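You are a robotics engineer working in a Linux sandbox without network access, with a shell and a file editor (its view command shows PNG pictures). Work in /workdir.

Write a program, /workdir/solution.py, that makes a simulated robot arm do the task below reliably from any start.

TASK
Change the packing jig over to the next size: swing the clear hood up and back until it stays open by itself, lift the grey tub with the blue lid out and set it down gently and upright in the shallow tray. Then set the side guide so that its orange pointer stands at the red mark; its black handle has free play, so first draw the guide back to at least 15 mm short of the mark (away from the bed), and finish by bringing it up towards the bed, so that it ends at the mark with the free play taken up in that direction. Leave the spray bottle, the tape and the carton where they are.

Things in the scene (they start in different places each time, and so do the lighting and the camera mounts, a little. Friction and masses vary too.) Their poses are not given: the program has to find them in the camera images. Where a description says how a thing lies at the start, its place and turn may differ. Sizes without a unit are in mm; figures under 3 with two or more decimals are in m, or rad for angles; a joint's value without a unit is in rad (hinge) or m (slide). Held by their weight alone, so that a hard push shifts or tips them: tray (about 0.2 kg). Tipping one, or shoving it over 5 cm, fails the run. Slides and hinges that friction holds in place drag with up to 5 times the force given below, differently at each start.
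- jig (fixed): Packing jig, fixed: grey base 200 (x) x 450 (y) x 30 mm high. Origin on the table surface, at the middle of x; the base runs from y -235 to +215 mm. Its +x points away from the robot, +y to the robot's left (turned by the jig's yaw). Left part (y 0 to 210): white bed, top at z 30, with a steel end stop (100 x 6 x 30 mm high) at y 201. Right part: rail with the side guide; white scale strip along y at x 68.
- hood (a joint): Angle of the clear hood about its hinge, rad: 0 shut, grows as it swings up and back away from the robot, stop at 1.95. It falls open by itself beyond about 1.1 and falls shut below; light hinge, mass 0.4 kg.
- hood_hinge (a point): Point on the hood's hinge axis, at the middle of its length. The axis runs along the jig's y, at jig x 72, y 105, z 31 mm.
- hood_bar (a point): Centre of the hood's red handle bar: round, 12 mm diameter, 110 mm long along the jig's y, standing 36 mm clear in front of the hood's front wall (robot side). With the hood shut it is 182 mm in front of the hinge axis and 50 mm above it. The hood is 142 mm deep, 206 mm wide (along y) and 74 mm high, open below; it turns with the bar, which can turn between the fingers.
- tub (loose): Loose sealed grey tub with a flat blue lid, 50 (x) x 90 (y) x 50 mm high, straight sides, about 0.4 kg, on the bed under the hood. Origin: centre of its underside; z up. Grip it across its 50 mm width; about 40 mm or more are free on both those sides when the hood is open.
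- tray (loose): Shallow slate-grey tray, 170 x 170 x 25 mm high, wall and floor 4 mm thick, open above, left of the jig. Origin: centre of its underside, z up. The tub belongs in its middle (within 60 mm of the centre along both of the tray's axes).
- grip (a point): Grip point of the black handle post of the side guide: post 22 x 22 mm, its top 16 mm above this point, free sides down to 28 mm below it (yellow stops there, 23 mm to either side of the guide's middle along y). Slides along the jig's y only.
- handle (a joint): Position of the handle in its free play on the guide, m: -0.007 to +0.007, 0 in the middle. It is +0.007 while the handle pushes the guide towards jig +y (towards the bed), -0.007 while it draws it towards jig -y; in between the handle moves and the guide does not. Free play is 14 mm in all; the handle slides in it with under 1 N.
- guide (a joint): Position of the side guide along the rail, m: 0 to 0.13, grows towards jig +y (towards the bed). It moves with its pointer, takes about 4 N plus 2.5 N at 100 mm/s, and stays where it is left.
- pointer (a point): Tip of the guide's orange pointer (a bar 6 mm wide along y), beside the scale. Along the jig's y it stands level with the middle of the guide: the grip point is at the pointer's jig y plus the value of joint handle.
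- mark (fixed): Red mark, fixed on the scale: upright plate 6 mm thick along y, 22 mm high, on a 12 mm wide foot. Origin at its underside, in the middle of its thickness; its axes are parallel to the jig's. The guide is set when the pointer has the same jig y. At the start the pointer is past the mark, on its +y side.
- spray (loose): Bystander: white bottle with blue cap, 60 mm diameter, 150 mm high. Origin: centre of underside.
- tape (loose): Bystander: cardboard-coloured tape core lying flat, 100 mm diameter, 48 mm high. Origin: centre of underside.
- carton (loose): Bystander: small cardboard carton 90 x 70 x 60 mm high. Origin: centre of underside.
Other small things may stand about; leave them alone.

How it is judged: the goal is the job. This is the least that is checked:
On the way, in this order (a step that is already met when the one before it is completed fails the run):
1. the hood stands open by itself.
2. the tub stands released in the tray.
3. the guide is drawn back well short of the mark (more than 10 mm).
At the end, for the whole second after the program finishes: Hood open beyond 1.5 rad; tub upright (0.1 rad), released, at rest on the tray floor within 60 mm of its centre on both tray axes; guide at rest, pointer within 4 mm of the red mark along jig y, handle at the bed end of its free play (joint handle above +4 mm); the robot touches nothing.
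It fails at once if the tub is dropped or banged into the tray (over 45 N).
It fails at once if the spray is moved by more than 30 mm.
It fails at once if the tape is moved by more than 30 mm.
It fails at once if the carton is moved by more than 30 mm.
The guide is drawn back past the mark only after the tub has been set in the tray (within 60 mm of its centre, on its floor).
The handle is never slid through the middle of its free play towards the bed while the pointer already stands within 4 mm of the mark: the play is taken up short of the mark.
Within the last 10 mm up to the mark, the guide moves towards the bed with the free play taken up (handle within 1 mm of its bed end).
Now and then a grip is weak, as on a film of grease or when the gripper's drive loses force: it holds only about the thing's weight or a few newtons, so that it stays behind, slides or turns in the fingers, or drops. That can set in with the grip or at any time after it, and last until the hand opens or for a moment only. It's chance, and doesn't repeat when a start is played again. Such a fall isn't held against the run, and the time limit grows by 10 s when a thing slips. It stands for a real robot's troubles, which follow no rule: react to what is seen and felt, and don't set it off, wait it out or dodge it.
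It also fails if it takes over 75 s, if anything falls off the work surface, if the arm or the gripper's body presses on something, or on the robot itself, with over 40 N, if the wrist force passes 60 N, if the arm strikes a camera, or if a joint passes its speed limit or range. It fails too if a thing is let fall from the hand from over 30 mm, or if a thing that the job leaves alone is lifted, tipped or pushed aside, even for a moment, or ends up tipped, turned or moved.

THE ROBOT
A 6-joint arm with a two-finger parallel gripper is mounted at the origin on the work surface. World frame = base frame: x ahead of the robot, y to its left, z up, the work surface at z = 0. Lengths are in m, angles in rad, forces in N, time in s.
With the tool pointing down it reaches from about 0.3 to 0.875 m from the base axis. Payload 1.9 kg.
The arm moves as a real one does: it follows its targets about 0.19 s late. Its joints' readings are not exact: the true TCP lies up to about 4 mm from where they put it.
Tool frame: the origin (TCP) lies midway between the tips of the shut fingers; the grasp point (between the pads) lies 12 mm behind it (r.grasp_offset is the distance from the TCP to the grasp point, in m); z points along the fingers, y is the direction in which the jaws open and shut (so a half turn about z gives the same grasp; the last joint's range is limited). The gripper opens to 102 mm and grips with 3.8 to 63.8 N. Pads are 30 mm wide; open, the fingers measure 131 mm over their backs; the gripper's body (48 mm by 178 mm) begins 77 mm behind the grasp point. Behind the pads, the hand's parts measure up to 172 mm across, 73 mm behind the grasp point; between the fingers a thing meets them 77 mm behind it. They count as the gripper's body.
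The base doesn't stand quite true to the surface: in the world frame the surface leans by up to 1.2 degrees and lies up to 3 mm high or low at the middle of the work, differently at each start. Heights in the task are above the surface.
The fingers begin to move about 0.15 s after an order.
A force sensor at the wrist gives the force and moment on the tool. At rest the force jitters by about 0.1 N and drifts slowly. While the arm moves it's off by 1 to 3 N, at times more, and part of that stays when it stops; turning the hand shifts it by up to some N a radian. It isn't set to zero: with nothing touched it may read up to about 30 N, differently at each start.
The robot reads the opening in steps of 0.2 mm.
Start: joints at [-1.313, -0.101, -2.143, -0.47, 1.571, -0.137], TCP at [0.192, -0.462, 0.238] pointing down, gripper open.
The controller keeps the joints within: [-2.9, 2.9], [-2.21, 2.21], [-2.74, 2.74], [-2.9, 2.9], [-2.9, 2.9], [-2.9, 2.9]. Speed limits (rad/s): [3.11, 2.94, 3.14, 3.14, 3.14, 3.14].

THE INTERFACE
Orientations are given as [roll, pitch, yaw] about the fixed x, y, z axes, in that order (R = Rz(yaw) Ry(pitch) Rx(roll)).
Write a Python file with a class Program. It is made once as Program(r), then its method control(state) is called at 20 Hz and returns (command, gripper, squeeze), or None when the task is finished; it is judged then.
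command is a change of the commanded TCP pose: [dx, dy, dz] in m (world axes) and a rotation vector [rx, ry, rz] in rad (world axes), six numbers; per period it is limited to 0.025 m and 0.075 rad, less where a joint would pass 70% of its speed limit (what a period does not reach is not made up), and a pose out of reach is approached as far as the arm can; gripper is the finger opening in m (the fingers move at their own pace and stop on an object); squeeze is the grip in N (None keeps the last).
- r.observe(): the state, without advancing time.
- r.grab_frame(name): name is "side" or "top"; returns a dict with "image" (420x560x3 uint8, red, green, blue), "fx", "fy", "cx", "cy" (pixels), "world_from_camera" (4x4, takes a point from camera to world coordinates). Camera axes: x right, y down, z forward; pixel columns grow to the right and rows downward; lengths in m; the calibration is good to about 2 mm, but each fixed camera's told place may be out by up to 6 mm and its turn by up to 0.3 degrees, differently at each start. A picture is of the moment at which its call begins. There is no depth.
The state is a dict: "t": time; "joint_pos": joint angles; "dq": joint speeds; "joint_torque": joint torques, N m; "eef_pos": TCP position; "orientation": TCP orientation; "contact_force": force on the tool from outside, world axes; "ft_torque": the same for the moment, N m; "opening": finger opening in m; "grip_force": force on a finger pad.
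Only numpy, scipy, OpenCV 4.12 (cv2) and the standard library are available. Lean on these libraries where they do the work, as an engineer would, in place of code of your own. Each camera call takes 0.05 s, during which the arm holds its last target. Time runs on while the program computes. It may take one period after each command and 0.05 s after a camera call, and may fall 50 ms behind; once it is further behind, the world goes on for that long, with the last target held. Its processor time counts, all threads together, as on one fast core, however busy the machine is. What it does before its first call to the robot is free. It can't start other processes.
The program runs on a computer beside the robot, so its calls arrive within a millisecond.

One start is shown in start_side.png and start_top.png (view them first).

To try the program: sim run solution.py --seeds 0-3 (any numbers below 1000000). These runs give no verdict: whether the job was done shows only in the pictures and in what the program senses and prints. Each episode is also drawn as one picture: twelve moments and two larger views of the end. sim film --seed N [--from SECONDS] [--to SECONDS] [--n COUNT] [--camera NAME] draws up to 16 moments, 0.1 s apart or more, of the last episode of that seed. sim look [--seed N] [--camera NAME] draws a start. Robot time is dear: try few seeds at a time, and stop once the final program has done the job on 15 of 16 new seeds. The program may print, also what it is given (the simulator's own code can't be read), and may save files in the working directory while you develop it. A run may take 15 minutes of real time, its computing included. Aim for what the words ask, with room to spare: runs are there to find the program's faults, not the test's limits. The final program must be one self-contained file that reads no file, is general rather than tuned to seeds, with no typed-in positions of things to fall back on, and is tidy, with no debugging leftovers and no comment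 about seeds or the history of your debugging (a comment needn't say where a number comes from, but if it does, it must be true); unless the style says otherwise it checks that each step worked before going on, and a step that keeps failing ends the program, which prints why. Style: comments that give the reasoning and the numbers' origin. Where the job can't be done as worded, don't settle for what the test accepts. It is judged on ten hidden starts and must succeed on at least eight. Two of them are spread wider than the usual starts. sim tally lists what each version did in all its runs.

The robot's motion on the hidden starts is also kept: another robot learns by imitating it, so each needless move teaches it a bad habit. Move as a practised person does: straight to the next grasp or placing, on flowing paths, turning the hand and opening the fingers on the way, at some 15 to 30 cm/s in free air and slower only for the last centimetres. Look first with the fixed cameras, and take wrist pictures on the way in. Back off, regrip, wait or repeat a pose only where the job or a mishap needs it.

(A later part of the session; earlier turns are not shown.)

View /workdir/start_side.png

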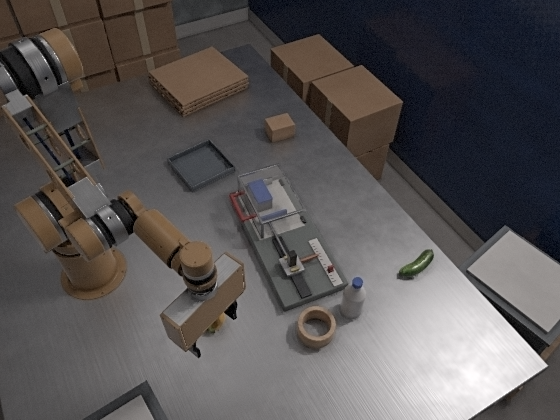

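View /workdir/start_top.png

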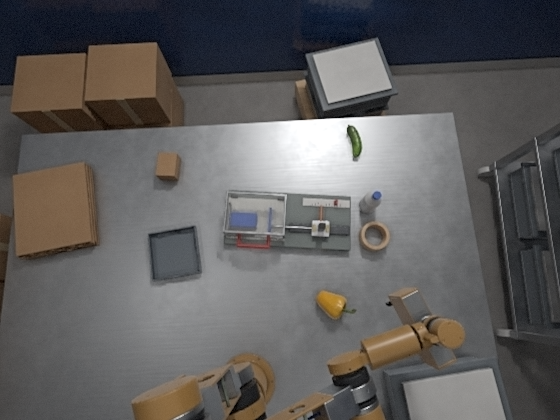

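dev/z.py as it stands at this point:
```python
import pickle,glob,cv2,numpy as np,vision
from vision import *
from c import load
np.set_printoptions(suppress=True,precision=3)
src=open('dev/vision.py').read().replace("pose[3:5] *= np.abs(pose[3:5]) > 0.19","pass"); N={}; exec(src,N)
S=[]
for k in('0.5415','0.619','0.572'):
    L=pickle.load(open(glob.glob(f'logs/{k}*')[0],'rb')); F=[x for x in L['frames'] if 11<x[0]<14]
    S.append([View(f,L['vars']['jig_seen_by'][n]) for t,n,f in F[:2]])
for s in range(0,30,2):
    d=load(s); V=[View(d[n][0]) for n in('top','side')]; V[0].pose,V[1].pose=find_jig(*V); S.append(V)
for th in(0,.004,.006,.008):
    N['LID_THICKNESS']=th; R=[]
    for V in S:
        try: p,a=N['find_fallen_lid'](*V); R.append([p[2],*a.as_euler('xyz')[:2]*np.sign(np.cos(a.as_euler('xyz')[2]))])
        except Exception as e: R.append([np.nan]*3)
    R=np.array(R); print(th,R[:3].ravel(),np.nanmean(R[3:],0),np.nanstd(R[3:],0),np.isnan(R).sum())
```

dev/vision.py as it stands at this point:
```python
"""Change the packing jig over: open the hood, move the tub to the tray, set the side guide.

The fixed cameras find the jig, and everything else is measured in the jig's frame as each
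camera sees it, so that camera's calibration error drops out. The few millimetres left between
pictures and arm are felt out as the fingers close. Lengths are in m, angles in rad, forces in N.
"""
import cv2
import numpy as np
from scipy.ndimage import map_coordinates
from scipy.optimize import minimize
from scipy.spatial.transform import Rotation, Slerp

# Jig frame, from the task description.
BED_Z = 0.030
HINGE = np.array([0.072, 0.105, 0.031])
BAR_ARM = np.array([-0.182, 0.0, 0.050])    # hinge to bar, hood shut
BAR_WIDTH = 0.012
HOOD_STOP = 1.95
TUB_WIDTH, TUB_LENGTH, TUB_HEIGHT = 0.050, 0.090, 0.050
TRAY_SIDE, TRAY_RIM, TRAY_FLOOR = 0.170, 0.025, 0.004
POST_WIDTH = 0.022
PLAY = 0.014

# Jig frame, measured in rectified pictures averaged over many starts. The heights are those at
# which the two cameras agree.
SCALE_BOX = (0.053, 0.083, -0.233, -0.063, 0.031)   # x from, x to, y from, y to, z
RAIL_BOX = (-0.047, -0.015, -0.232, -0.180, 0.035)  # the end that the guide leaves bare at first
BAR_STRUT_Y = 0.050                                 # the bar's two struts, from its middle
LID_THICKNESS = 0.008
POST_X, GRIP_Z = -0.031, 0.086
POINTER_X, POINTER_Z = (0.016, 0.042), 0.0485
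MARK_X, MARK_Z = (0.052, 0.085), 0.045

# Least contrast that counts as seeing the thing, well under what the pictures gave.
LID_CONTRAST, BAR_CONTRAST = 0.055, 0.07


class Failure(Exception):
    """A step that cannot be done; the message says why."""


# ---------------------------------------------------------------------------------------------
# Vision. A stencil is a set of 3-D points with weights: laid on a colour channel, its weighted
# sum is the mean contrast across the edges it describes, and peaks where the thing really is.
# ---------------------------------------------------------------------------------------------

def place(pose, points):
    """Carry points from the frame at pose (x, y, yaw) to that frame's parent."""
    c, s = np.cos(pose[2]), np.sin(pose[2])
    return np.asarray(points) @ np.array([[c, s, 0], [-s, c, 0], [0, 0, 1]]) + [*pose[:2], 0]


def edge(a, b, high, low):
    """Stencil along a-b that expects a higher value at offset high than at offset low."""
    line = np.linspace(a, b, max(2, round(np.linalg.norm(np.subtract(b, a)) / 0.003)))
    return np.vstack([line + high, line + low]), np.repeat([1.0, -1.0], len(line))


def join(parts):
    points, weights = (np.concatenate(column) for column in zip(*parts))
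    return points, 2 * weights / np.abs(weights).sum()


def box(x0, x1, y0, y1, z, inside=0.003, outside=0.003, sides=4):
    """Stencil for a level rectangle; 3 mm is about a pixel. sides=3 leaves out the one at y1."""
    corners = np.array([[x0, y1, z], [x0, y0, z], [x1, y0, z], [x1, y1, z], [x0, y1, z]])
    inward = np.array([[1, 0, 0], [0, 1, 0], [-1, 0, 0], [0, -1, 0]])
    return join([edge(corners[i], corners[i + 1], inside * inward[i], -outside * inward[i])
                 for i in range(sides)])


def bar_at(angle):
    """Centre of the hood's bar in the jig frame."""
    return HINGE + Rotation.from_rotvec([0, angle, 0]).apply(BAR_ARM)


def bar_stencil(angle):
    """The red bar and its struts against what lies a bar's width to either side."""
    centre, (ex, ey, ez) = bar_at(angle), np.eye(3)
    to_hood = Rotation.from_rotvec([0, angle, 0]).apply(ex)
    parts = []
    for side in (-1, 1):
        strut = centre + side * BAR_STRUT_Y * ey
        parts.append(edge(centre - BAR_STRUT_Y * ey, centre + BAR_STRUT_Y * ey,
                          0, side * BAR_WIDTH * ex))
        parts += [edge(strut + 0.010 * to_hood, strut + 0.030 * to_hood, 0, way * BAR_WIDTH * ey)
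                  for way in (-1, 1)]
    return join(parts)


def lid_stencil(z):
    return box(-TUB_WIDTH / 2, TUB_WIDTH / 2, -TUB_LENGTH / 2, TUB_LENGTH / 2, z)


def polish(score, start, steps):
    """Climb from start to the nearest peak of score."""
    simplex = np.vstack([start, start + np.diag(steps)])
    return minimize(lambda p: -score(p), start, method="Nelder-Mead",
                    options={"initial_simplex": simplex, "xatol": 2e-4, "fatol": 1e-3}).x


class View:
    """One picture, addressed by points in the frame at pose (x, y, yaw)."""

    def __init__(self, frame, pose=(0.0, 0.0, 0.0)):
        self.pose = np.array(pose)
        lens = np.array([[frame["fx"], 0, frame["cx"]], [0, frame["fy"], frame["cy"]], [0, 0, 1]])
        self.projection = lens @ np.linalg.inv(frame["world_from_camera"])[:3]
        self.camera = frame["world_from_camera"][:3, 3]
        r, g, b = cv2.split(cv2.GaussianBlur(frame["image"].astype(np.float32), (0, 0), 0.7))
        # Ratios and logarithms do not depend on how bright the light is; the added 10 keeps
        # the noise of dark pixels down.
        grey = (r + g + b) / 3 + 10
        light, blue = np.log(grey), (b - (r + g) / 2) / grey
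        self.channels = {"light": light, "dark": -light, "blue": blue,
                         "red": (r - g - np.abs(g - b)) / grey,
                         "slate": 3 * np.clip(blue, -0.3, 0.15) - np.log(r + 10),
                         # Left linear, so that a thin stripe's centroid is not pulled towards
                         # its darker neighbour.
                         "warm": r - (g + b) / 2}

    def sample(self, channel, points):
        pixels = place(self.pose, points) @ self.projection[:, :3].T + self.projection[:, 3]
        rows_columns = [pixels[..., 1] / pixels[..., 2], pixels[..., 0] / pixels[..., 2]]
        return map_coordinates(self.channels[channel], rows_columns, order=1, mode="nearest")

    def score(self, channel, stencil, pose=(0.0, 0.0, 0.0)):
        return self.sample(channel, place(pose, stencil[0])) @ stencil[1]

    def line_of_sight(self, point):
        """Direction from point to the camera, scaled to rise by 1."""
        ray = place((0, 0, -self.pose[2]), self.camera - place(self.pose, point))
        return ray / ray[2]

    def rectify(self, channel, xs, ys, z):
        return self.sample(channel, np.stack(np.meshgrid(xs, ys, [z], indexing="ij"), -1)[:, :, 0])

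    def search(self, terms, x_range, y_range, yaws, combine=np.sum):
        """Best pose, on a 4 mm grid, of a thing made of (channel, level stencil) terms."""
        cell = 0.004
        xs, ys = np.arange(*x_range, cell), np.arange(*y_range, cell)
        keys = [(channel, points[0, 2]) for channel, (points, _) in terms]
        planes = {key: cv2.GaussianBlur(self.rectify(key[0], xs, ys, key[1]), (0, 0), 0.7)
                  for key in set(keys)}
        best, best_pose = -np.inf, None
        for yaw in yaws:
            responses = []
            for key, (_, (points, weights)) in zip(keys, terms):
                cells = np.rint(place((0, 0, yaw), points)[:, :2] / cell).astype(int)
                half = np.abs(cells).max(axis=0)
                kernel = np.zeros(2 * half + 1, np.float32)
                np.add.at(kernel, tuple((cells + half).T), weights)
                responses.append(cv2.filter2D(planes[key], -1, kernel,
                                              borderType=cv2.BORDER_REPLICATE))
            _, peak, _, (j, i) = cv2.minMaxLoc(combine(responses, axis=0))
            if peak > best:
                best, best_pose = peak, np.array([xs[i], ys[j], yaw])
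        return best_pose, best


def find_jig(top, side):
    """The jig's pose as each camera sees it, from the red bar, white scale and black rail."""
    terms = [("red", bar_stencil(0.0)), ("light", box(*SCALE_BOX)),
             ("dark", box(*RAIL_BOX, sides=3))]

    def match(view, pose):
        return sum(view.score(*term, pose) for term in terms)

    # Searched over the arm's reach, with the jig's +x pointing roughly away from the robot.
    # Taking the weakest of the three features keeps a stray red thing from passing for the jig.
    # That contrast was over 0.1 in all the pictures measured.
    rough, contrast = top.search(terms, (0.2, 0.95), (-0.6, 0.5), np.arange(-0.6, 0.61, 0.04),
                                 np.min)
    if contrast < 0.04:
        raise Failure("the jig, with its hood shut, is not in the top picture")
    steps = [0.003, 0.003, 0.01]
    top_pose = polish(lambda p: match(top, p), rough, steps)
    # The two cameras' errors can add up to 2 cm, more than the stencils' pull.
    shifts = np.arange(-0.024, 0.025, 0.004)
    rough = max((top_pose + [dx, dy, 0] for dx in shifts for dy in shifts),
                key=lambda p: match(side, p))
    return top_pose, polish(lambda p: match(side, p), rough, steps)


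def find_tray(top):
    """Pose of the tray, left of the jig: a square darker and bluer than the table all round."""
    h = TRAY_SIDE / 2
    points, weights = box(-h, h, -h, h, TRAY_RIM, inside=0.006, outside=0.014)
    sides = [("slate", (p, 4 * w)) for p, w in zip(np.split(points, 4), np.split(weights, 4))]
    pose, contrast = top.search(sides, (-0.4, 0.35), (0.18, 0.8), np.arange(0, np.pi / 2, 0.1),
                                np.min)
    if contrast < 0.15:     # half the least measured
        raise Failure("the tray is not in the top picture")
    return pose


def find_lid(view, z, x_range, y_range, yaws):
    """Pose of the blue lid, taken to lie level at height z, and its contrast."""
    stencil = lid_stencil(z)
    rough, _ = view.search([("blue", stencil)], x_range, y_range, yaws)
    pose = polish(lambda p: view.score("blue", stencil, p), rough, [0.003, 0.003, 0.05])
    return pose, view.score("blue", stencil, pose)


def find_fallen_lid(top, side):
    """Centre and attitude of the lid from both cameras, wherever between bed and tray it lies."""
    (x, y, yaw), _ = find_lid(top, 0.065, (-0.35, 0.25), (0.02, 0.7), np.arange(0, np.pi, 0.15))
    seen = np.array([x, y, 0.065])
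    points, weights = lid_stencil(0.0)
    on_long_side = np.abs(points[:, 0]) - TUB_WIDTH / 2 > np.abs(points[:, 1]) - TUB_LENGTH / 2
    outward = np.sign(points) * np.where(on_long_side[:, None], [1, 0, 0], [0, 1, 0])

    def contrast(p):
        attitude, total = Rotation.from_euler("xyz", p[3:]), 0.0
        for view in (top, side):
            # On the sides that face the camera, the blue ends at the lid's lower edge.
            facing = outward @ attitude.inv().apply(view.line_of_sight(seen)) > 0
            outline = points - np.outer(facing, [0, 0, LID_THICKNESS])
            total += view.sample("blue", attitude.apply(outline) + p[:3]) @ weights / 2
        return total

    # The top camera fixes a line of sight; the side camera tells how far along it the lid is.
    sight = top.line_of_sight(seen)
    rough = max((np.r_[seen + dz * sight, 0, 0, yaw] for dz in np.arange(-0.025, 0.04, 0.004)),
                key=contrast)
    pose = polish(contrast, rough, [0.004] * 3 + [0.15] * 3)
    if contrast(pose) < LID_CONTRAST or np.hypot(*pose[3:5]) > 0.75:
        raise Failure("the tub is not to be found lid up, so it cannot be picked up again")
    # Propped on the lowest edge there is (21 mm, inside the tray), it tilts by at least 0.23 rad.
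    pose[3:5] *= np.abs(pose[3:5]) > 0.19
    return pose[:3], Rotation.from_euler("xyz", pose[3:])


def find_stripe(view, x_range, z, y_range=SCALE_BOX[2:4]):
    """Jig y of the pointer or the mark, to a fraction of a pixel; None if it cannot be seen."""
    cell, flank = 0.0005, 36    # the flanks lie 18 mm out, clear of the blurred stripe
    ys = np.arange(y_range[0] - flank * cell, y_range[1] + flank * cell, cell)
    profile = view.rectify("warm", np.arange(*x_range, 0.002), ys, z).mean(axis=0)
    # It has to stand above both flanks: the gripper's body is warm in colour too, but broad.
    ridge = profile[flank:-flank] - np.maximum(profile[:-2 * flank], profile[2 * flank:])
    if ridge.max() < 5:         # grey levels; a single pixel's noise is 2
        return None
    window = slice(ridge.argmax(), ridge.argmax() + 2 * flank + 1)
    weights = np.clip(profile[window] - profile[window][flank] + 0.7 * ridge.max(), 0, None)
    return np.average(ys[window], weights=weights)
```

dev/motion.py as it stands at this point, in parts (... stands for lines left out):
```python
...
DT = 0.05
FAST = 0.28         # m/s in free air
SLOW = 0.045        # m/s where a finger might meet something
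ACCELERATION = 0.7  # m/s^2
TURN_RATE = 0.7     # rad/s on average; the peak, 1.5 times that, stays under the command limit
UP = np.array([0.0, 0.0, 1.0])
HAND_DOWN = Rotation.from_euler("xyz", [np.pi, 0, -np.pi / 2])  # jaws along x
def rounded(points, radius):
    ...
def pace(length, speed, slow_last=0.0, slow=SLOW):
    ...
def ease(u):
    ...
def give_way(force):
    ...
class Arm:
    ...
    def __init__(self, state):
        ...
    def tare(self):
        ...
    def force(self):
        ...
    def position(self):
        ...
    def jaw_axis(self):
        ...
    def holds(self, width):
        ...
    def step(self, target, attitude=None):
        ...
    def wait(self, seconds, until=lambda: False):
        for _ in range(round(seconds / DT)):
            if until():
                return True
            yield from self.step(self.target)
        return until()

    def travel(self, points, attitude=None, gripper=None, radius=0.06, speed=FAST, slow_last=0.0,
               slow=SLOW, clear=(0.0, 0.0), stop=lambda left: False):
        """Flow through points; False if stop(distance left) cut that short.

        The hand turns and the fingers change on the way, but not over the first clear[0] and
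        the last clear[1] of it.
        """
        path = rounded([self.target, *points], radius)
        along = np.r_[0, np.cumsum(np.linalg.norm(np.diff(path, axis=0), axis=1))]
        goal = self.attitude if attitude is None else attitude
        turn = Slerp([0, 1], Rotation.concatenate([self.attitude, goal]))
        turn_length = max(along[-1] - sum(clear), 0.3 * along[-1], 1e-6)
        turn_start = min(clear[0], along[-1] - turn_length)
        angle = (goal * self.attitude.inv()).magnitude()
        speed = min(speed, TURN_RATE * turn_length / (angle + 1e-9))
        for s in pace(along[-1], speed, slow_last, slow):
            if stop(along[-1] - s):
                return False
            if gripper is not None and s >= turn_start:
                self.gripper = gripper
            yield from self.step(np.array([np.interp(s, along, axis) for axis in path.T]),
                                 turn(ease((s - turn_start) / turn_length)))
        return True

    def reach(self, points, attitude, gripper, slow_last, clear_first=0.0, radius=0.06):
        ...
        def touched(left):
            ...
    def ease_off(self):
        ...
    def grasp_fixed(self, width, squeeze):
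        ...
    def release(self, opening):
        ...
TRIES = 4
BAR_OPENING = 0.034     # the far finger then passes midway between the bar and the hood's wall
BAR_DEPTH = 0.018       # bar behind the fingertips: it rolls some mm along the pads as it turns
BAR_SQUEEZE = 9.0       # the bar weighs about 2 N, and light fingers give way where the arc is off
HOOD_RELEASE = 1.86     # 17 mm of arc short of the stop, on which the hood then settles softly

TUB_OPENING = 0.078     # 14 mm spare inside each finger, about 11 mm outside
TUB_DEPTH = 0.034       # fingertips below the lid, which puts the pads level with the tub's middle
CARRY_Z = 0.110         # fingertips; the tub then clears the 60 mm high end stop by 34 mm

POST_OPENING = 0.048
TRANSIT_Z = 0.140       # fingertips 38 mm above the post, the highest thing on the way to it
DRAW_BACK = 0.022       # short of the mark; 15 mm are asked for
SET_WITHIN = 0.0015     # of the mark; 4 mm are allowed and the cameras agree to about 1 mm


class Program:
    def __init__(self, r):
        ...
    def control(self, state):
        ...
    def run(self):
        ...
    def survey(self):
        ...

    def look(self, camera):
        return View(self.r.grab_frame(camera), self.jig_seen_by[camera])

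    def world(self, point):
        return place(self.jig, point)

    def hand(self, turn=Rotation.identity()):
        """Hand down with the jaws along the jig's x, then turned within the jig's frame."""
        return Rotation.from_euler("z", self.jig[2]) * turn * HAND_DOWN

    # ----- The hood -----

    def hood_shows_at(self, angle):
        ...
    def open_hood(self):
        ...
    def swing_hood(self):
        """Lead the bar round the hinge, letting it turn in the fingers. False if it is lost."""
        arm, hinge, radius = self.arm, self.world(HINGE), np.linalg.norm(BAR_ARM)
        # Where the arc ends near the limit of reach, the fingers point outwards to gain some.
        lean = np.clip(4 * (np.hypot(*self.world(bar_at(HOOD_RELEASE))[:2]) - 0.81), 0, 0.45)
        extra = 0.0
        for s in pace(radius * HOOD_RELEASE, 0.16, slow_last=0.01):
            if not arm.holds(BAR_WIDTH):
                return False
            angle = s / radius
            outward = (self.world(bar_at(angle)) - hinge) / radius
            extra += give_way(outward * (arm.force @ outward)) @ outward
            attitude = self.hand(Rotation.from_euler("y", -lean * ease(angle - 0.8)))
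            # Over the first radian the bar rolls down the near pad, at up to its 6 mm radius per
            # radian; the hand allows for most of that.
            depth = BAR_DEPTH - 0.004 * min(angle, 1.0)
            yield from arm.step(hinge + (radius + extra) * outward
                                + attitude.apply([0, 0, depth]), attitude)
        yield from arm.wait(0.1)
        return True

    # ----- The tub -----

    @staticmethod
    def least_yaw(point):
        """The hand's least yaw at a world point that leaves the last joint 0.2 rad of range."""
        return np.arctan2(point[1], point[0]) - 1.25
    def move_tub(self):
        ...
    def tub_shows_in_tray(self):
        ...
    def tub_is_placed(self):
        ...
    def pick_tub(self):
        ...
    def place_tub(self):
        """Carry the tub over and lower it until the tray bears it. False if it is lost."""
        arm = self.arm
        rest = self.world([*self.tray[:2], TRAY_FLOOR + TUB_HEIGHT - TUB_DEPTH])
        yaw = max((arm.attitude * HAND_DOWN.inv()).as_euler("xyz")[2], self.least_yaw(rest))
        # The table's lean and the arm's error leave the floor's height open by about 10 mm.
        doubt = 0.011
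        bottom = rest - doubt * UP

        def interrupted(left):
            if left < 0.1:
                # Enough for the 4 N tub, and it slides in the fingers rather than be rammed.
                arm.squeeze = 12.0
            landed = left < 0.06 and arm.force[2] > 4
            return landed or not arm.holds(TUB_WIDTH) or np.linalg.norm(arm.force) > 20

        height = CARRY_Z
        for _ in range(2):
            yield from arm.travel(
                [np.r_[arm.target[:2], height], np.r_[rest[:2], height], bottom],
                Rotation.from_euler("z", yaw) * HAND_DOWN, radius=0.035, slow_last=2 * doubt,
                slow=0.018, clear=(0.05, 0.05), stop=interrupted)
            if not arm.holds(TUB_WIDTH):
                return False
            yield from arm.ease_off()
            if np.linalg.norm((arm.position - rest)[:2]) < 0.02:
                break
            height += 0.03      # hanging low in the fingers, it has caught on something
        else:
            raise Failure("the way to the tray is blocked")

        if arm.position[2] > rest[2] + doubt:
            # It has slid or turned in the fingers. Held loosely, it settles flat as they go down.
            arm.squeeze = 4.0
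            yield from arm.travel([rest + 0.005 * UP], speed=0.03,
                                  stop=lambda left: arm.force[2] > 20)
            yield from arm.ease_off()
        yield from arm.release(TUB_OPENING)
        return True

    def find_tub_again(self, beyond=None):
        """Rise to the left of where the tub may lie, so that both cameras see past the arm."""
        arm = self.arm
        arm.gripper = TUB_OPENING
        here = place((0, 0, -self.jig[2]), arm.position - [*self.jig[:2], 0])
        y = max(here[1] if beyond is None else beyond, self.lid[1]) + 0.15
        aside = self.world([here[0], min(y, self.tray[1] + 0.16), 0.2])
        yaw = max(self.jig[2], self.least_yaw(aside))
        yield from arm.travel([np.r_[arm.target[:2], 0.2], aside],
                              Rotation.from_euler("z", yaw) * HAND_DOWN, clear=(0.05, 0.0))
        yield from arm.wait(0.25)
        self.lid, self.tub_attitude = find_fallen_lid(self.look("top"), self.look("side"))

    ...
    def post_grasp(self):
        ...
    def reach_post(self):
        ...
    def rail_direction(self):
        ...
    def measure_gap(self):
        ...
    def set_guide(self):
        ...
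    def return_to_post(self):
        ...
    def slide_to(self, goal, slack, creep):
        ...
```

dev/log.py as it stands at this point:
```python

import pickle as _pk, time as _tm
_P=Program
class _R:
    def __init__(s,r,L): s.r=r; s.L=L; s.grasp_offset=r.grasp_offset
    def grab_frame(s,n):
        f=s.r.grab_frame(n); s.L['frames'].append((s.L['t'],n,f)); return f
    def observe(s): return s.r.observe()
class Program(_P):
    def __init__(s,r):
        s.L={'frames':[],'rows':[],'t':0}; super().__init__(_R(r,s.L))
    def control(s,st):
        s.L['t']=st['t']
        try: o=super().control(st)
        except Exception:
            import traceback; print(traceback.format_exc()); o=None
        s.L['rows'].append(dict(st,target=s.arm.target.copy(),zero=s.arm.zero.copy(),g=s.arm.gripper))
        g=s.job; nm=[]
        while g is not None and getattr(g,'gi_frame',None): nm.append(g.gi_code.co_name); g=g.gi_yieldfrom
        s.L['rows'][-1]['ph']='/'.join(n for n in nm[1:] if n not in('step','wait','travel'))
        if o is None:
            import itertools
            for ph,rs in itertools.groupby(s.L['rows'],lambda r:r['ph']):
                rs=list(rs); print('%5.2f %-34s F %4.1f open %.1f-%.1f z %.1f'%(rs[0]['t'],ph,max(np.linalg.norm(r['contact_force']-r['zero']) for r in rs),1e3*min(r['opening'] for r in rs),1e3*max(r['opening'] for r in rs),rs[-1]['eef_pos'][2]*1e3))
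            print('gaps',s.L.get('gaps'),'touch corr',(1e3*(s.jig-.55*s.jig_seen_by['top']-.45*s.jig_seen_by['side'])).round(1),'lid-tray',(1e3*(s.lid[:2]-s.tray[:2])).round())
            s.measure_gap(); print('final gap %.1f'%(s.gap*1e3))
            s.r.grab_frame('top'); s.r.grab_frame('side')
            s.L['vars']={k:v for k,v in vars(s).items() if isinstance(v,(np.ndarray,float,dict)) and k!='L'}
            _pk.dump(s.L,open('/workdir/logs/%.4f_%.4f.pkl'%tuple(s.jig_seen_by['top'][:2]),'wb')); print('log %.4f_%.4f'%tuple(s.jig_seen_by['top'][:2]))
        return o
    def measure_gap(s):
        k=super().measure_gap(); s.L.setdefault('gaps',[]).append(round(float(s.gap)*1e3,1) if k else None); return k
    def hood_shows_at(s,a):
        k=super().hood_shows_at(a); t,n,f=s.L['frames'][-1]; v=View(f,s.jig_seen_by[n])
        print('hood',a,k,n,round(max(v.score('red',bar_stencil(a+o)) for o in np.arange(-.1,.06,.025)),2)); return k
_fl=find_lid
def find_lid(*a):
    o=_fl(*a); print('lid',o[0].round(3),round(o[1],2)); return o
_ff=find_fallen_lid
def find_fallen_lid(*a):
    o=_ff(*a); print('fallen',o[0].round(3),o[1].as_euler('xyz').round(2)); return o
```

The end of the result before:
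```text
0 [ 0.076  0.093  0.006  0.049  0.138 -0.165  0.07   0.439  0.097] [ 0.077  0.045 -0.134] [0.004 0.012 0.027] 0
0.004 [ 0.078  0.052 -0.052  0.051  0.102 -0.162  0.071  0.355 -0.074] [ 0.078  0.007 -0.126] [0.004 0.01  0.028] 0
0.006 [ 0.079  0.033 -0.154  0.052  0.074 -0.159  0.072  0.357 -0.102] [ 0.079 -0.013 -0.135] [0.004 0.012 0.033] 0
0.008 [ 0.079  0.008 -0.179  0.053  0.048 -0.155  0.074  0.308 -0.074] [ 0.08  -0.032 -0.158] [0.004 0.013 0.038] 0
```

```bash
cd /workdir; python3 - <<'E'
s=open('dev/vision.py').read()
s=s.replace("LID_THICKNESS = 0.008","LID_THICKNESS = 0.005")
s=s.replace('''    # Propped on the lowest edge there is (21 mm, inside the tray), it tilts by at least 0.23 rad.
    pose[3:5] *= np.abs(pose[3:5]) > 0.19
''','''    # Propped on the lowest edge there is (21 mm, inside the tray), it tilts by at least 0.23 rad
    # lengthwise or 0.43 rad crosswise. Much less than that is the fit's error.
    pose[3:5] *= np.abs(pose[3:5]) > [0.17, 0.3]
''')
open('dev/vision.py','w').write(s)
s=open('dev/inj.py').read()
s=s[:s.index('PLANS={')]+'''PLANS={.54:[('swing_hood',10,.05,8),('place_tub',28,.056,5)],
       .62:[('swing_hood',28,.07,9),('place_tub',8,.056,5)],
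       .572:[('open_hood/grasp_fixed',0,.03,0),('swing_hood',18,.07,9),('place_tub',11,.056,5)]}
'''
open('dev/inj.py','w').write(s)
E
cat dev/vision.py dev/motion.py dev/log.py dev/inj.py > dev/try_inj.py; sim run dev/try_inj.py --seeds 0-2
```

```text
seed 0: ran (21.32 s, 0.28 s of it while the program computed)
  peaks (forces smoothed over 0.04 s; joint_speed as a share of its limit): {'wrist_N': 44.06, 'joint_speed': 0.35}
  printed:
    lid [-0.01   0.146 -0.089] 0.12
    lid [-0.013  0.144 -0.084] 0.09
    hood 1.95 True side 0.18
    lid [-0.108  0.453  2.964] 0.14
     0.00 open_hood/reach                    F  1.6 open 33.9-102.0 z 67.3
     3.77 open_hood/grasp_fixed              F  2.8 open 11.9-33.9 z 64.2
     4.12 open_hood/swing_hood               F 24.4 open 11.7-49.6 z 180.9
     6.83 open_hood/release                  F  5.7 open 11.9-18.2 z 179.4
     7.08 move_tub/pick_tub/reach            F  2.3 open 28.0-78.0 z 51.8
     9.53 move_tub/pick_tub                  F  1.3 open 50.0-78.0 z 47.2
     9.88 move_tub/place_tub                 F  7.7 open 50.0-56.0 z 71.6
    11.62 move_tub/place_tub/ease_off        F 57.2 open 56.0-56.0 z 60.7
    11.72 move_tub/reach_post/reach          F  1.1 open 47.9-89.7 z 80.9
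    15.12 set_guide/grasp_fixed              F 18.9 open 22.5-47.9 z 76.2
    15.53 set_guide/slide_to                 F 23.3 open 21.8-21.8 z 75.7
    18.98 set_guide/release                  F 10.7 open 21.8-28.2 z 75.5
    19.27 set_guide                          F  1.4 open 39.4-47.9 z 112.3
    19.82                                    F  0.5 open 47.9-47.9 z 118.7
    gaps [26.4, -23.1, -18.4, 0.4, 0.5] touch corr [-0. -0. -0.] lid-tray [ 8. 33.]
    final gap 0.5
    log 0.5415_-0.1224
seed 1: ran (27.92 s, 0.33 s of it while the program computed)
  peaks (forces smoothed over 0.04 s; joint_speed as a share of its limit): {'wrist_N': 19.5, 'joint_speed': 0.34}
  printed:
    lid [-0.011  0.141  0.02 ] 0.12
    lid [-0.012  0.138 -0.011] 0.09
    hood 1.95 True side 0.14
    The tub has slipped from the fingers; looking for it.
    lid [-0.003  0.156  0.051] 0.24
    fallen [-0.01   0.149  0.093] [0.55 0.   0.18]
    lid [-0.046  0.383  0.198] 0.16
     0.00 open_hood/reach                    F  2.1 open 33.9-102.0 z 67.7
     4.22 open_hood/grasp_fixed              F 18.9 open 11.9-33.9 z 65.7
     4.72 open_hood/swing_hood               F 14.8 open 11.9-70.0 z 179.9
     7.42 open_hood/release                  F  5.2 open 11.9-18.2 z 177.8
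     7.67 move_tub/pick_tub/reach            F  1.9 open 28.0-78.0 z 51.2
    10.12 move_tub/pick_tub                  F  1.4 open 50.0-78.0 z 46.8
    10.47 move_tub/place_tub                 F  5.3 open 49.4-56.0 z 112.3
    11.38 move_tub/find_tub_again            F  3.5 open 3.4-78.0 z 200.5
    12.62 move_tub/pick_tub/reach            F  2.1 open 78.0-78.0 z 68.7
    15.28 move_tub/pick_tub                  F  2.2 open 50.0-78.0 z 64.3
    15.62 move_tub/place_tub                 F  5.3 open 50.0-50.0 z 24.2
    17.93 move_tub/place_tub/ease_off        F  6.7 open 50.0-50.0 z 23.6
    17.98 move_tub/place_tub/release         F  6.9 open 50.0-56.4 z 22.8
    18.23 move_tub/reach_post/reach          F  2.3 open 47.9-78.0 z 79.4
    21.73 set_guide/grasp_fixed              F 13.7 open 22.3-47.9 z 75.6
    22.12 set_guide/slide_to                 F 25.0 open 21.8-21.8 z 75.5
    25.57 set_guide/release                  F  8.8 open 21.8-28.4 z 75.1
    25.88 set_guide                          F  2.4 open 39.6-47.9 z 112.7
    26.43                                    F  0.7 open 47.9-47.9 z 119.0
    gaps [37.4, -22.1, -17.2, -0.5, -0.3] touch corr [ 4.   0.4 -0. ] lid-tray [ 6. -9.]
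    final gap -0.3
    log 0.6191_0.0120
seed 2: ran (24.64 s, 0.29 s of it while the program computed)
  peaks (forces smoothed over 0.04 s; joint_speed as a share of its limit): {'wrist_N': 46.9, 'joint_speed': 0.36}
  printed:
    lid [-0.016  0.142 -0.069] 0.11
    lid [-0.015  0.145 -0.07 ] 0.06
    hood 1.95 True side 0.14
    The tub has slipped from the fingers; looking for it.
    lid [-0.213  0.473  2.268] 0.09
    fallen [-0.215  0.469  0.071] [0.54 0.   2.36]
    The tub has slipped from the fingers; looking for it.
    lid [-0.187  0.636  0.237] 0.08
    Stopped: the tub is not to be found lid up, so it cannot be picked up again.
     0.00 open_hood/reach                    F  1.4 open 33.9-102.0 z 68.9
     3.89 open_hood/grasp_fixed              F 21.7 open 13.1-33.9 z 62.2
     4.44 open_hood/swing_hood               F 47.4 open 11.7-71.0 z 182.0
     7.14 open_hood/release                  F  2.2 open 11.7-18.2 z 180.2
     7.39 move_tub/pick_tub/reach            F  1.8 open 28.0-78.0 z 49.9
     9.89 move_tub/pick_tub                  F  5.3 open 49.8-78.0 z 46.7
    10.24 move_tub/place_tub                 F  6.2 open 49.4-56.0 z 111.9
    11.29 move_tub/find_tub_again            F  3.0 open 3.4-78.0 z 200.7
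    12.54 move_tub/pick_tub/reach            F  1.4 open 78.0-78.0 z 45.2
    18.24 move_tub/pick_tub                  F  0.8 open 31.0-78.0 z 42.2
    18.64 move_tub/find_tub_again            F  3.0 open 0.6-78.0 z 200.1
    23.09                                    F  1.4 open 78.0-78.0 z 199.9
    gaps None touch corr [-4.9  0.5  0. ] lid-tray [-91.  29.]
    final gap 38.7
    log 0.5722_-0.0915
seed 0 drawn, picture: /workdir/pics/film_40_0.png
seed 1 drawn, picture: /workdir/pics/film_40_1.png
seed 2 drawn, picture: /workdir/pics/film_40_2.png
3 run
```

```bash
cd /workdir; sim film --seed 2 --from 10.7 --to 12.4 --n 12 --camera side; cat > dev/z.py <<'E'
import pickle,glob,cv2,numpy as np
L=pickle.load(open(glob.glob('logs/0.572*')[0],'rb')); F=[x for x in L['frames'] if 11<x[0]<14]
cv2.imwrite('/tmp/a.png',np.hstack([cv2.resize(F[0][2]['image'][170:300,110:270,::-1],(640,520),interpolation=cv2.INTER_CUBIC),cv2.resize(F[1][2]['image'][100:230,160:320,::-1],(640,520),interpolation=cv2.INTER_CUBIC)]))
E
python3 dev/z.py
```

View /tmp/a.png

```text
picture: /workdir/pics/part_0_2.png
```

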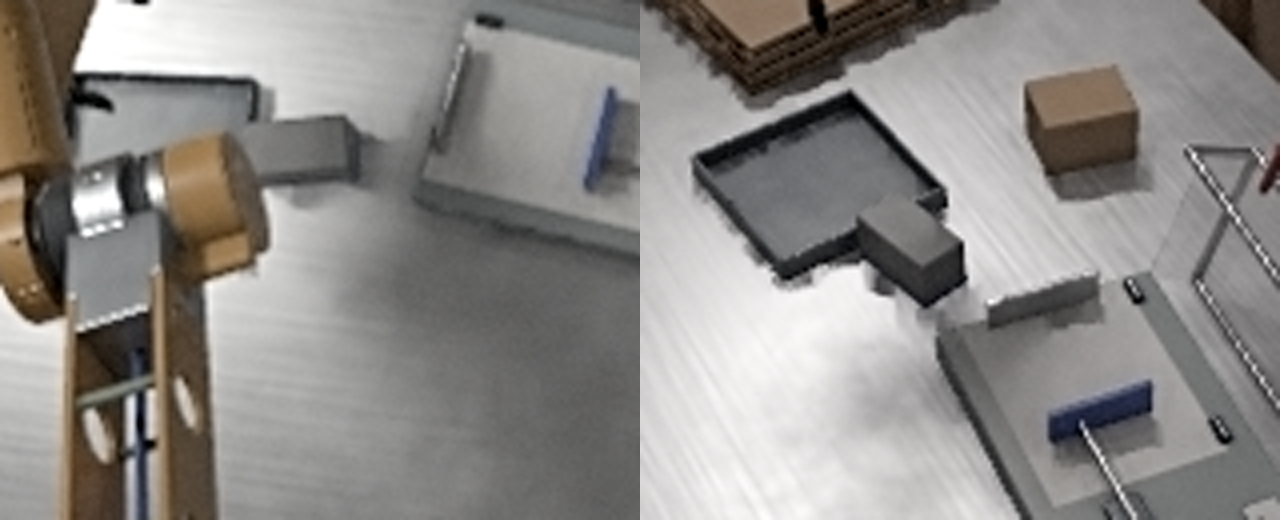

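```bash
cd /workdir; python3 - <<'E'
def rep(a,b):
    global s
    assert s.count(a)==1,a
    s=s.replace(a,b)
def between(a,b,new):
    global s
    i=s.index(a); j=s.index(b,i) if b else len(s); s=s[:i]+new+s[j:]
s=open('dev/vision.py').read()
rep('''"blue": blue,
''','''
                         # Cut at grey, or grey next to the tan arm would pass for blue.
                         "blue": np.maximum(blue, 0),
''')
rep('''"dark": -light, \n''','''"dark": -light,\n''')
open('dev/vision.py','w').write(s)
s=open('dev/motion.py').read()
between("def pace","def ease",'''def pace(length, speed, slow_last=0.0, slow=SLOW, braking=ACCELERATION):
    """Distance covered after each period, from rest to rest, at slow over the last slow_last."""
    done, v = 0.0, 0.0
    while done < length:
        left = length - done
        to_brake = max(left - slow_last - v * DT, 0.0)
        v = min(v + ACCELERATION * DT, speed, np.sqrt(2 * ACCELERATION * left),
                np.sqrt(slow ** 2 + 2 * braking * to_brake))
        done = min(done + v * DT, length)
        yield done


''')
rep('''speed=FAST, slow_last=0.0,
               slow=SLOW, clear=(0.0, 0.0), stop=lambda left: False):''','''speed=FAST,
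               clear=(0.0, 0.0), stop=lambda left: False, **ending):''')
rep("the last clear[1] of it.","the last clear[1] of it. ending is passed on to pace.")
rep("pace(along[-1], speed, slow_last, slow)","pace(along[-1], speed, **ending)")
between("        height = CARRY_Z","        if arm.position[2] > rest[2] + doubt",'''        extra = 0.0
        for _ in range(2):
            # Level until the end stop is behind, then gliding down to 25 mm above the tray's rim:
            # the lower the tub is carried, the less harm a slip does.
            start, over = arm.target, rest + (0.046 + extra) * UP
            here = self.in_jig(start)[1]
            share = np.clip((PAST_END_STOP - here) / max(self.tray[1] - here, 0.01), 0, 0.7)
            high = max((CARRY_Z if share > 0 else over[2] + 0.01) + extra, start[2] + 0.03)
            crest = [np.r_[(start + u * (over - start))[:2], high] for u in np.unique([0, share])]
            yield from arm.travel([*crest, over, bottom], Rotation.from_euler("z", yaw) * HAND_DOWN,
                                  radius=0.035, speed=0.24, clear=(0.05, 0.05), stop=interrupted,
                                  slow_last=2 * doubt, slow=0.018, braking=0.25)
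            yield from arm.ease_off()
            if not arm.holds(TUB_WIDTH):
                return False
            if np.linalg.norm((arm.position - rest)[:2]) < 0.02:
                break
            extra = 0.03    # hanging low in the fingers, it has caught on something
        else:
            raise Failure("the way to the tray is blocked")

''')
rep("CARRY_Z = 0.110         # fingertips; the tub then clears the 60 mm high end stop by 34 mm\n","CARRY_Z = 0.108         # fingertips; the tub then clears the 60 mm high end stop by 32 mm\nPAST_END_STOP = 0.25    # jig y at which the whole tub is beyond it\n")
rep("here = place((0, 0, -self.jig[2]), arm.position - [*self.jig[:2], 0])","here = self.in_jig(arm.position)")
rep('''    def hand(self''','''    def in_jig(self, point):
        return place((0, 0, -self.jig[2]), point - [*self.jig[:2], 0])

    def hand(self''')
rep("self.lid[1]) + 0.15","self.lid[1]) + 0.2"); rep("self.tray[1] + 0.16","self.tray[1] + 0.17")
open('dev/motion.py','w').write(s)
s=open('dev/log.py').read()
s=s.replace("rs=list(rs); print('%5.2f %-34s F %4.1f open %.1f-%.1f z %.1f'%(rs[0]['t'],ph,","rs=list(rs); print('%.1f %s F%.0f o%.0f-%.0f z%.0f'%(rs[0]['t'],ph.split('/')[-1],").replace("rs[-1]['eef_pos'][2]*1e3))","rs[-1]['eef_pos'][2]*1e3),end=' | ')").replace("print('gaps'","print('\\ngaps'")
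open('dev/log.py','w').write(s)
E
cat dev/vision.py dev/motion.py dev/log.py > dev/try.py; sim run dev/try.py --seeds 3-10
```

```text
seed 3: ran (23.45 s, 0.3 s of it while the program computed)
  peaks (forces smoothed over 0.04 s; joint_speed as a share of its limit): {'wrist_N': 27.52, 'joint_speed': 0.32}
  printed:
    lid [-0.005  0.142  0.015] 0.1
    lid [-0.006  0.138 -0.014] 0.05
    hood 1.95 True side 0.19
    lid [-0.026  0.463  3.1  ] 0.11
    0.0 reach F2 o34-102 z69 | 3.9 grasp_fixed F18 o12-34 z65 | 4.2 swing_hood F24 o12-17 z181 | 7.0 release F6 o12-18 z179 | 7.2 reach F1 o28-78 z51 | 9.7 pick_tub F7 o50-78 z47 | 10.0 place_tub F6 o50-50 z23 | 13.1 ease_off F20 o50-50 z23 | 13.1 release F22 o50-57 z23 | 13.3 reach F1 o48-78 z81 | 17.1 grasp_fixed F12 o22-48 z76 | 17.5 slide_to F33 o22-22 z76 | 21.1 release F13 o22-28 z75 | 21.4 set_guide F1 o40-48 z113 | 21.9  F1 o48-48 z119 | 
    gaps [34.8, -23.1, -17.5, 0.1, 0.3] touch corr [-0.  0.  0.] lid-tray [-6. -5.]
    final gap 0.3
    log 0.5907_-0.0803
seed 4: ran (23.09 s, 0.29 s of it while the program computed)
  peaks (forces smoothed over 0.04 s; joint_speed as a share of its limit): {'wrist_N': 27.1, 'joint_speed': 0.33}
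  printed:
    lid [-0.004  0.144 -0.008] 0.11
    lid [-0.005  0.14  -0.004] 0.08
    hood 1.95 True side 0.18
    lid [-0.09   0.412  3.12 ] 0.14
    0.0 reach F1 o34-102 z68 | 3.6 grasp_fixed F18 o12-34 z65 | 4.1 swing_hood F23 o12-12 z180 | 6.8 release F7 o12-18 z178 | 7.0 reach F2 o28-78 z50 | 9.5 pick_tub F4 o50-78 z47 | 9.8 place_tub F7 o50-50 z21 | 12.8 ease_off F10 o50-50 z21 | 12.8 release F23 o50-57 z21 | 13.1 reach F2 o48-78 z80 | 16.7 grasp_fixed F2 o22-48 z75 | 17.1 slide_to F32 o22-22 z76 | 20.7 release F12 o22-28 z75 | 21.0 set_guide F2 o40-48 z113 | 21.6  F2 o48-48 z119 | 
    gaps [42.9, -22.8, -17.7, -0.1, 0.5] touch corr [ 3.  -0.3  0. ] lid-tray [ 2. -4.]
    final gap 0.5
    log 0.5669_-0.1758
seed 5: ran (22.46 s, 0.31 s of it while the program computed)
  peaks (forces smoothed over 0.04 s; joint_speed as a share of its limit): {'wrist_N': 21.67, 'joint_speed': 0.33}
  printed:
    lid [-0.02   0.142 -0.052] 0.13
    lid [-0.022  0.147 -0.051] 0.09
    hood 1.95 True side 0.13
    lid [-0.069  0.408  3.112] 0.13
    0.0 reach F2 o34-102 z69 | 3.5 grasp_fixed F20 o12-34 z63 | 3.9 swing_hood F21 o12-13 z181 | 6.6 release F4 o12-18 z179 | 6.8 reach F2 o28-78 z50 | 9.3 pick_tub F1 o50-78 z47 | 9.7 place_tub F4 o50-50 z26 | 12.3 ease_off F9 o50-50 z25 | 12.4 release F20 o50-57 z25 | 12.6 reach F2 o48-78 z80 | 16.2 grasp_fixed F4 o22-48 z75 | 16.6 slide_to F13 o22-22 z74 | 20.1 release F6 o22-28 z74 | 20.4 set_guide F2 o40-48 z112 | 21.0  F2 o48-48 z118 | 
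    gaps [43.6, -23.8, -18.9, 0.2, 0.4] touch corr [ 0. -0. -0.] lid-tray [ 3. -4.]
    final gap 0.5
    log 0.5305_-0.1901
seed 6: ran (23.17 s, 0.32 s of it while the program computed)
  peaks (forces smoothed over 0.04 s; joint_speed as a share of its limit): {'wrist_N': 25.69, 'joint_speed': 0.32}
  printed:
    lid [-0.008  0.143  0.056] 0.08
    lid [-0.009  0.143  0.053] 0.07
    hood 1.95 True side 0.21
    lid [-0.055  0.451  0.082] 0.15
    0.0 reach F2 o34-102 z69 | 3.8 grasp_fixed F18 o13-34 z62 | 4.2 swing_hood F25 o11-12 z177 | 6.9 release F4 o12-18 z175 | 7.1 reach F1 o28-78 z50 | 9.6 pick_tub F1 o50-78 z47 | 9.9 place_tub F5 o50-50 z23 | 12.9 ease_off F15 o50-50 z22 | 13.0 release F21 o50-57 z22 | 13.2 reach F2 o48-78 z80 | 17.0 grasp_fixed F3 o22-48 z75 | 17.4 slide_to F30 o22-22 z75 | 20.8 release F12 o22-28 z75 | 21.1 set_guide F2 o40-48 z112 | 21.7  F1 o48-48 z119 | 
    gaps [20.9, -23.6, -18.2, 0.5, 0.6] touch corr [-2.4  0.1  0. ] lid-tray [ 1. -1.]
    final gap 0.6
    log 0.5696_-0.1322
seed 7: ran (23.09 s, 0.34 s of it while the program computed)
  peaks (forces smoothed over 0.04 s; joint_speed as a share of its limit): {'wrist_N': 28.65, 'joint_speed': 0.33}
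  printed:
    lid [-0.004  0.145 -0.055] 0.12
    lid [-0.005  0.146 -0.053] 0.09
    hood 1.95 True side 0.11
    lid [-0.123  0.389  3.041] 0.16
    0.0 reach F2 o34-102 z67 | 4.3 grasp_fixed F19 o13-34 z66 | 4.7 swing_hood F21 o11-14 z179 | 7.4 release F6 o12-18 z178 | 7.7 reach F2 o28-78 z50 | 10.1 pick_tub F1 o50-78 z47 | 10.5 place_tub F5 o50-50 z24 | 13.2 ease_off F12 o50-50 z24 | 13.3 release F14 o50-56 z24 | 13.5 reach F2 o48-78 z79 | 17.1 grasp_fixed F20 o23-48 z75 | 17.5 slide_to F23 o22-22 z74 | 20.7 release F10 o22-28 z74 | 21.0 set_guide F2 o40-48 z112 | 21.6  F1 o48-48 z118 | 
    gaps [12.6, -23.3, -19.7, 1.0, 1.2] touch corr [ 3.7 -0.2  0. ] lid-tray [-3. -3.]
    final gap 1.2
    log 0.6157_-0.0117
seed 8: ran (22.98 s, 0.28 s of it while the program computed)
  peaks (forces smoothed over 0.04 s; joint_speed as a share of its limit): {'wrist_N': 23.96, 'joint_speed': 0.31}
  printed:
    lid [-0.019  0.144 -0.042] 0.12
    lid [-0.021  0.138 -0.05 ] 0.08
    hood 1.95 True side 0.12
    lid [-0.007  0.391  3.125] 0.14
    0.0 reach F3 o34-102 z68 | 4.0 grasp_fixed F19 o13-34 z65 | 4.4 swing_hood F22 o12-12 z179 | 7.1 release F7 o12-18 z177 | 7.3 reach F2 o28-78 z50 | 9.8 pick_tub F6 o50-78 z47 | 10.2 place_tub F5 o50-50 z21 | 13.0 ease_off F13 o50-50 z21 | 13.1 release F16 o50-57 z20 | 13.3 reach F2 o48-78 z79 | 16.9 grasp_fixed F18 o23-48 z76 | 17.3 slide_to F28 o22-22 z76 | 20.6 release F7 o22-28 z76 | 20.9 set_guide F2 o40-48 z113 | 21.5  F2 o48-48 z119 | 
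    gaps [28.3, -22.2, -18.4, -0.0, 0.1] touch corr [0. 0. 0.] lid-tray [-3. -5.]
    final gap 0.1
    log 0.5584_-0.0110
seed 9: ran (22.92 s, 0.32 s of it while the program computed)
  peaks (forces smoothed over 0.04 s; joint_speed as a share of its limit): {'wrist_N': 21.62, 'joint_speed': 0.3}
  printed:
    lid [-0.021  0.144 -0.065] 0.12
    lid [-0.022  0.14  -0.09 ] 0.08
    hood 1.95 True side 0.12
    lid [-0.014  0.451  3.121] 0.13
    0.0 reach F1 o34-102 z69 | 3.5 grasp_fixed F6 o12-34 z64 | 3.8 swing_hood F22 o12-12 z180 | 6.5 release F6 o12-18 z178 | 6.8 reach F3 o28-78 z51 | 9.3 pick_tub F7 o50-78 z47 | 9.6 place_tub F6 o50-50 z20 | 12.8 ease_off F12 o50-50 z19 | 12.8 release F22 o50-57 z20 | 13.1 reach F2 o48-78 z80 | 16.9 grasp_fixed F3 o22-48 z76 | 17.3 slide_to F27 o22-22 z76 | 20.6 release F10 o22-28 z76 | 20.9 set_guide F1 o40-48 z114 | 21.4  F1 o48-48 z120 | 
    gaps [9.0, -22.1, -18.3, 0.4, 0.4] touch corr [-0.  0.  0.] lid-tray [-2. -5.]
    final gap 0.4
    log 0.5484_-0.1911
seed 10: ran (28.37 s, 0.38 s of it while the program computed)
  peaks (forces smoothed over 0.04 s; joint_speed as a share of its limit): {'wrist_N': 26.14, 'joint_speed': 0.34}
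  printed:
    lid [-0.012  0.145 -0.025] 0.11
    lid [-0.013  0.146 -0.023] 0.09
    hood 1.95 True side 0.18
    The tub has slipped from the fingers; looking for it.
    lid [-0.013  0.147  3.101] 0.19
    fallen [-0.016  0.147  0.081] [0.   0.   3.11]
    lid [-0.11   0.459  3.141] 0.13
    0.0 reach F2 o34-102 z69 | 3.5 grasp_fixed F18 o12-34 z65 | 3.9 swing_hood F26 o11-13 z176 | 6.6 release F5 o12-18 z175 | 6.8 reach F2 o28-78 z51 | 9.3 pick_tub F4 o50-78 z47 | 9.6 place_tub F4 o50-50 z77 | 10.1 ease_off F1 o33-33 z87 | 10.2 find_tub_again F4 o0-78 z200 | 11.8 reach F1 o78-78 z51 | 14.3 pick_tub F4 o50-78 z48 | 14.7 place_tub F5 o50-50 z26 | 17.6 ease_off F15 o50-50 z25 | 17.6 release F24 o50-57 z25 | 17.9 reach F2 o48-78 z79 | 21.6 grasp_fixed F20 o22-48 z76 | 22.2 slide_to F29 o22-22 z75 | 26.0 release F13 o22-28 z75 | 26.3 set_guide F2 o40-48 z112 | 26.9  F1 o48-48 z119 | 
    gaps [54.8, -23.1, -17.7, 0.5, 0.8] touch corr [-0.  0.  0.] lid-tray [ 2. -5.]
    final gap 0.8
    log 0.5159_-0.2074
seed 3 drawn, picture: /workdir/pics/film_48_3.png
seed 4 drawn, picture: /workdir/pics/film_48_4.png
seed 5 drawn, picture: /workdir/pics/film_48_5.png
seed 6 drawn, picture: /workdir/pics/film_48_6.png
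seed 7 drawn, picture: /workdir/pics/film_48_7.png
seed 8 drawn, picture: /workdir/pics/film_48_8.png
seed 9 drawn, picture: /workdir/pics/film_48_9.png
seed 10 drawn, picture: /workdir/pics/film_48_10.png
8 run
```

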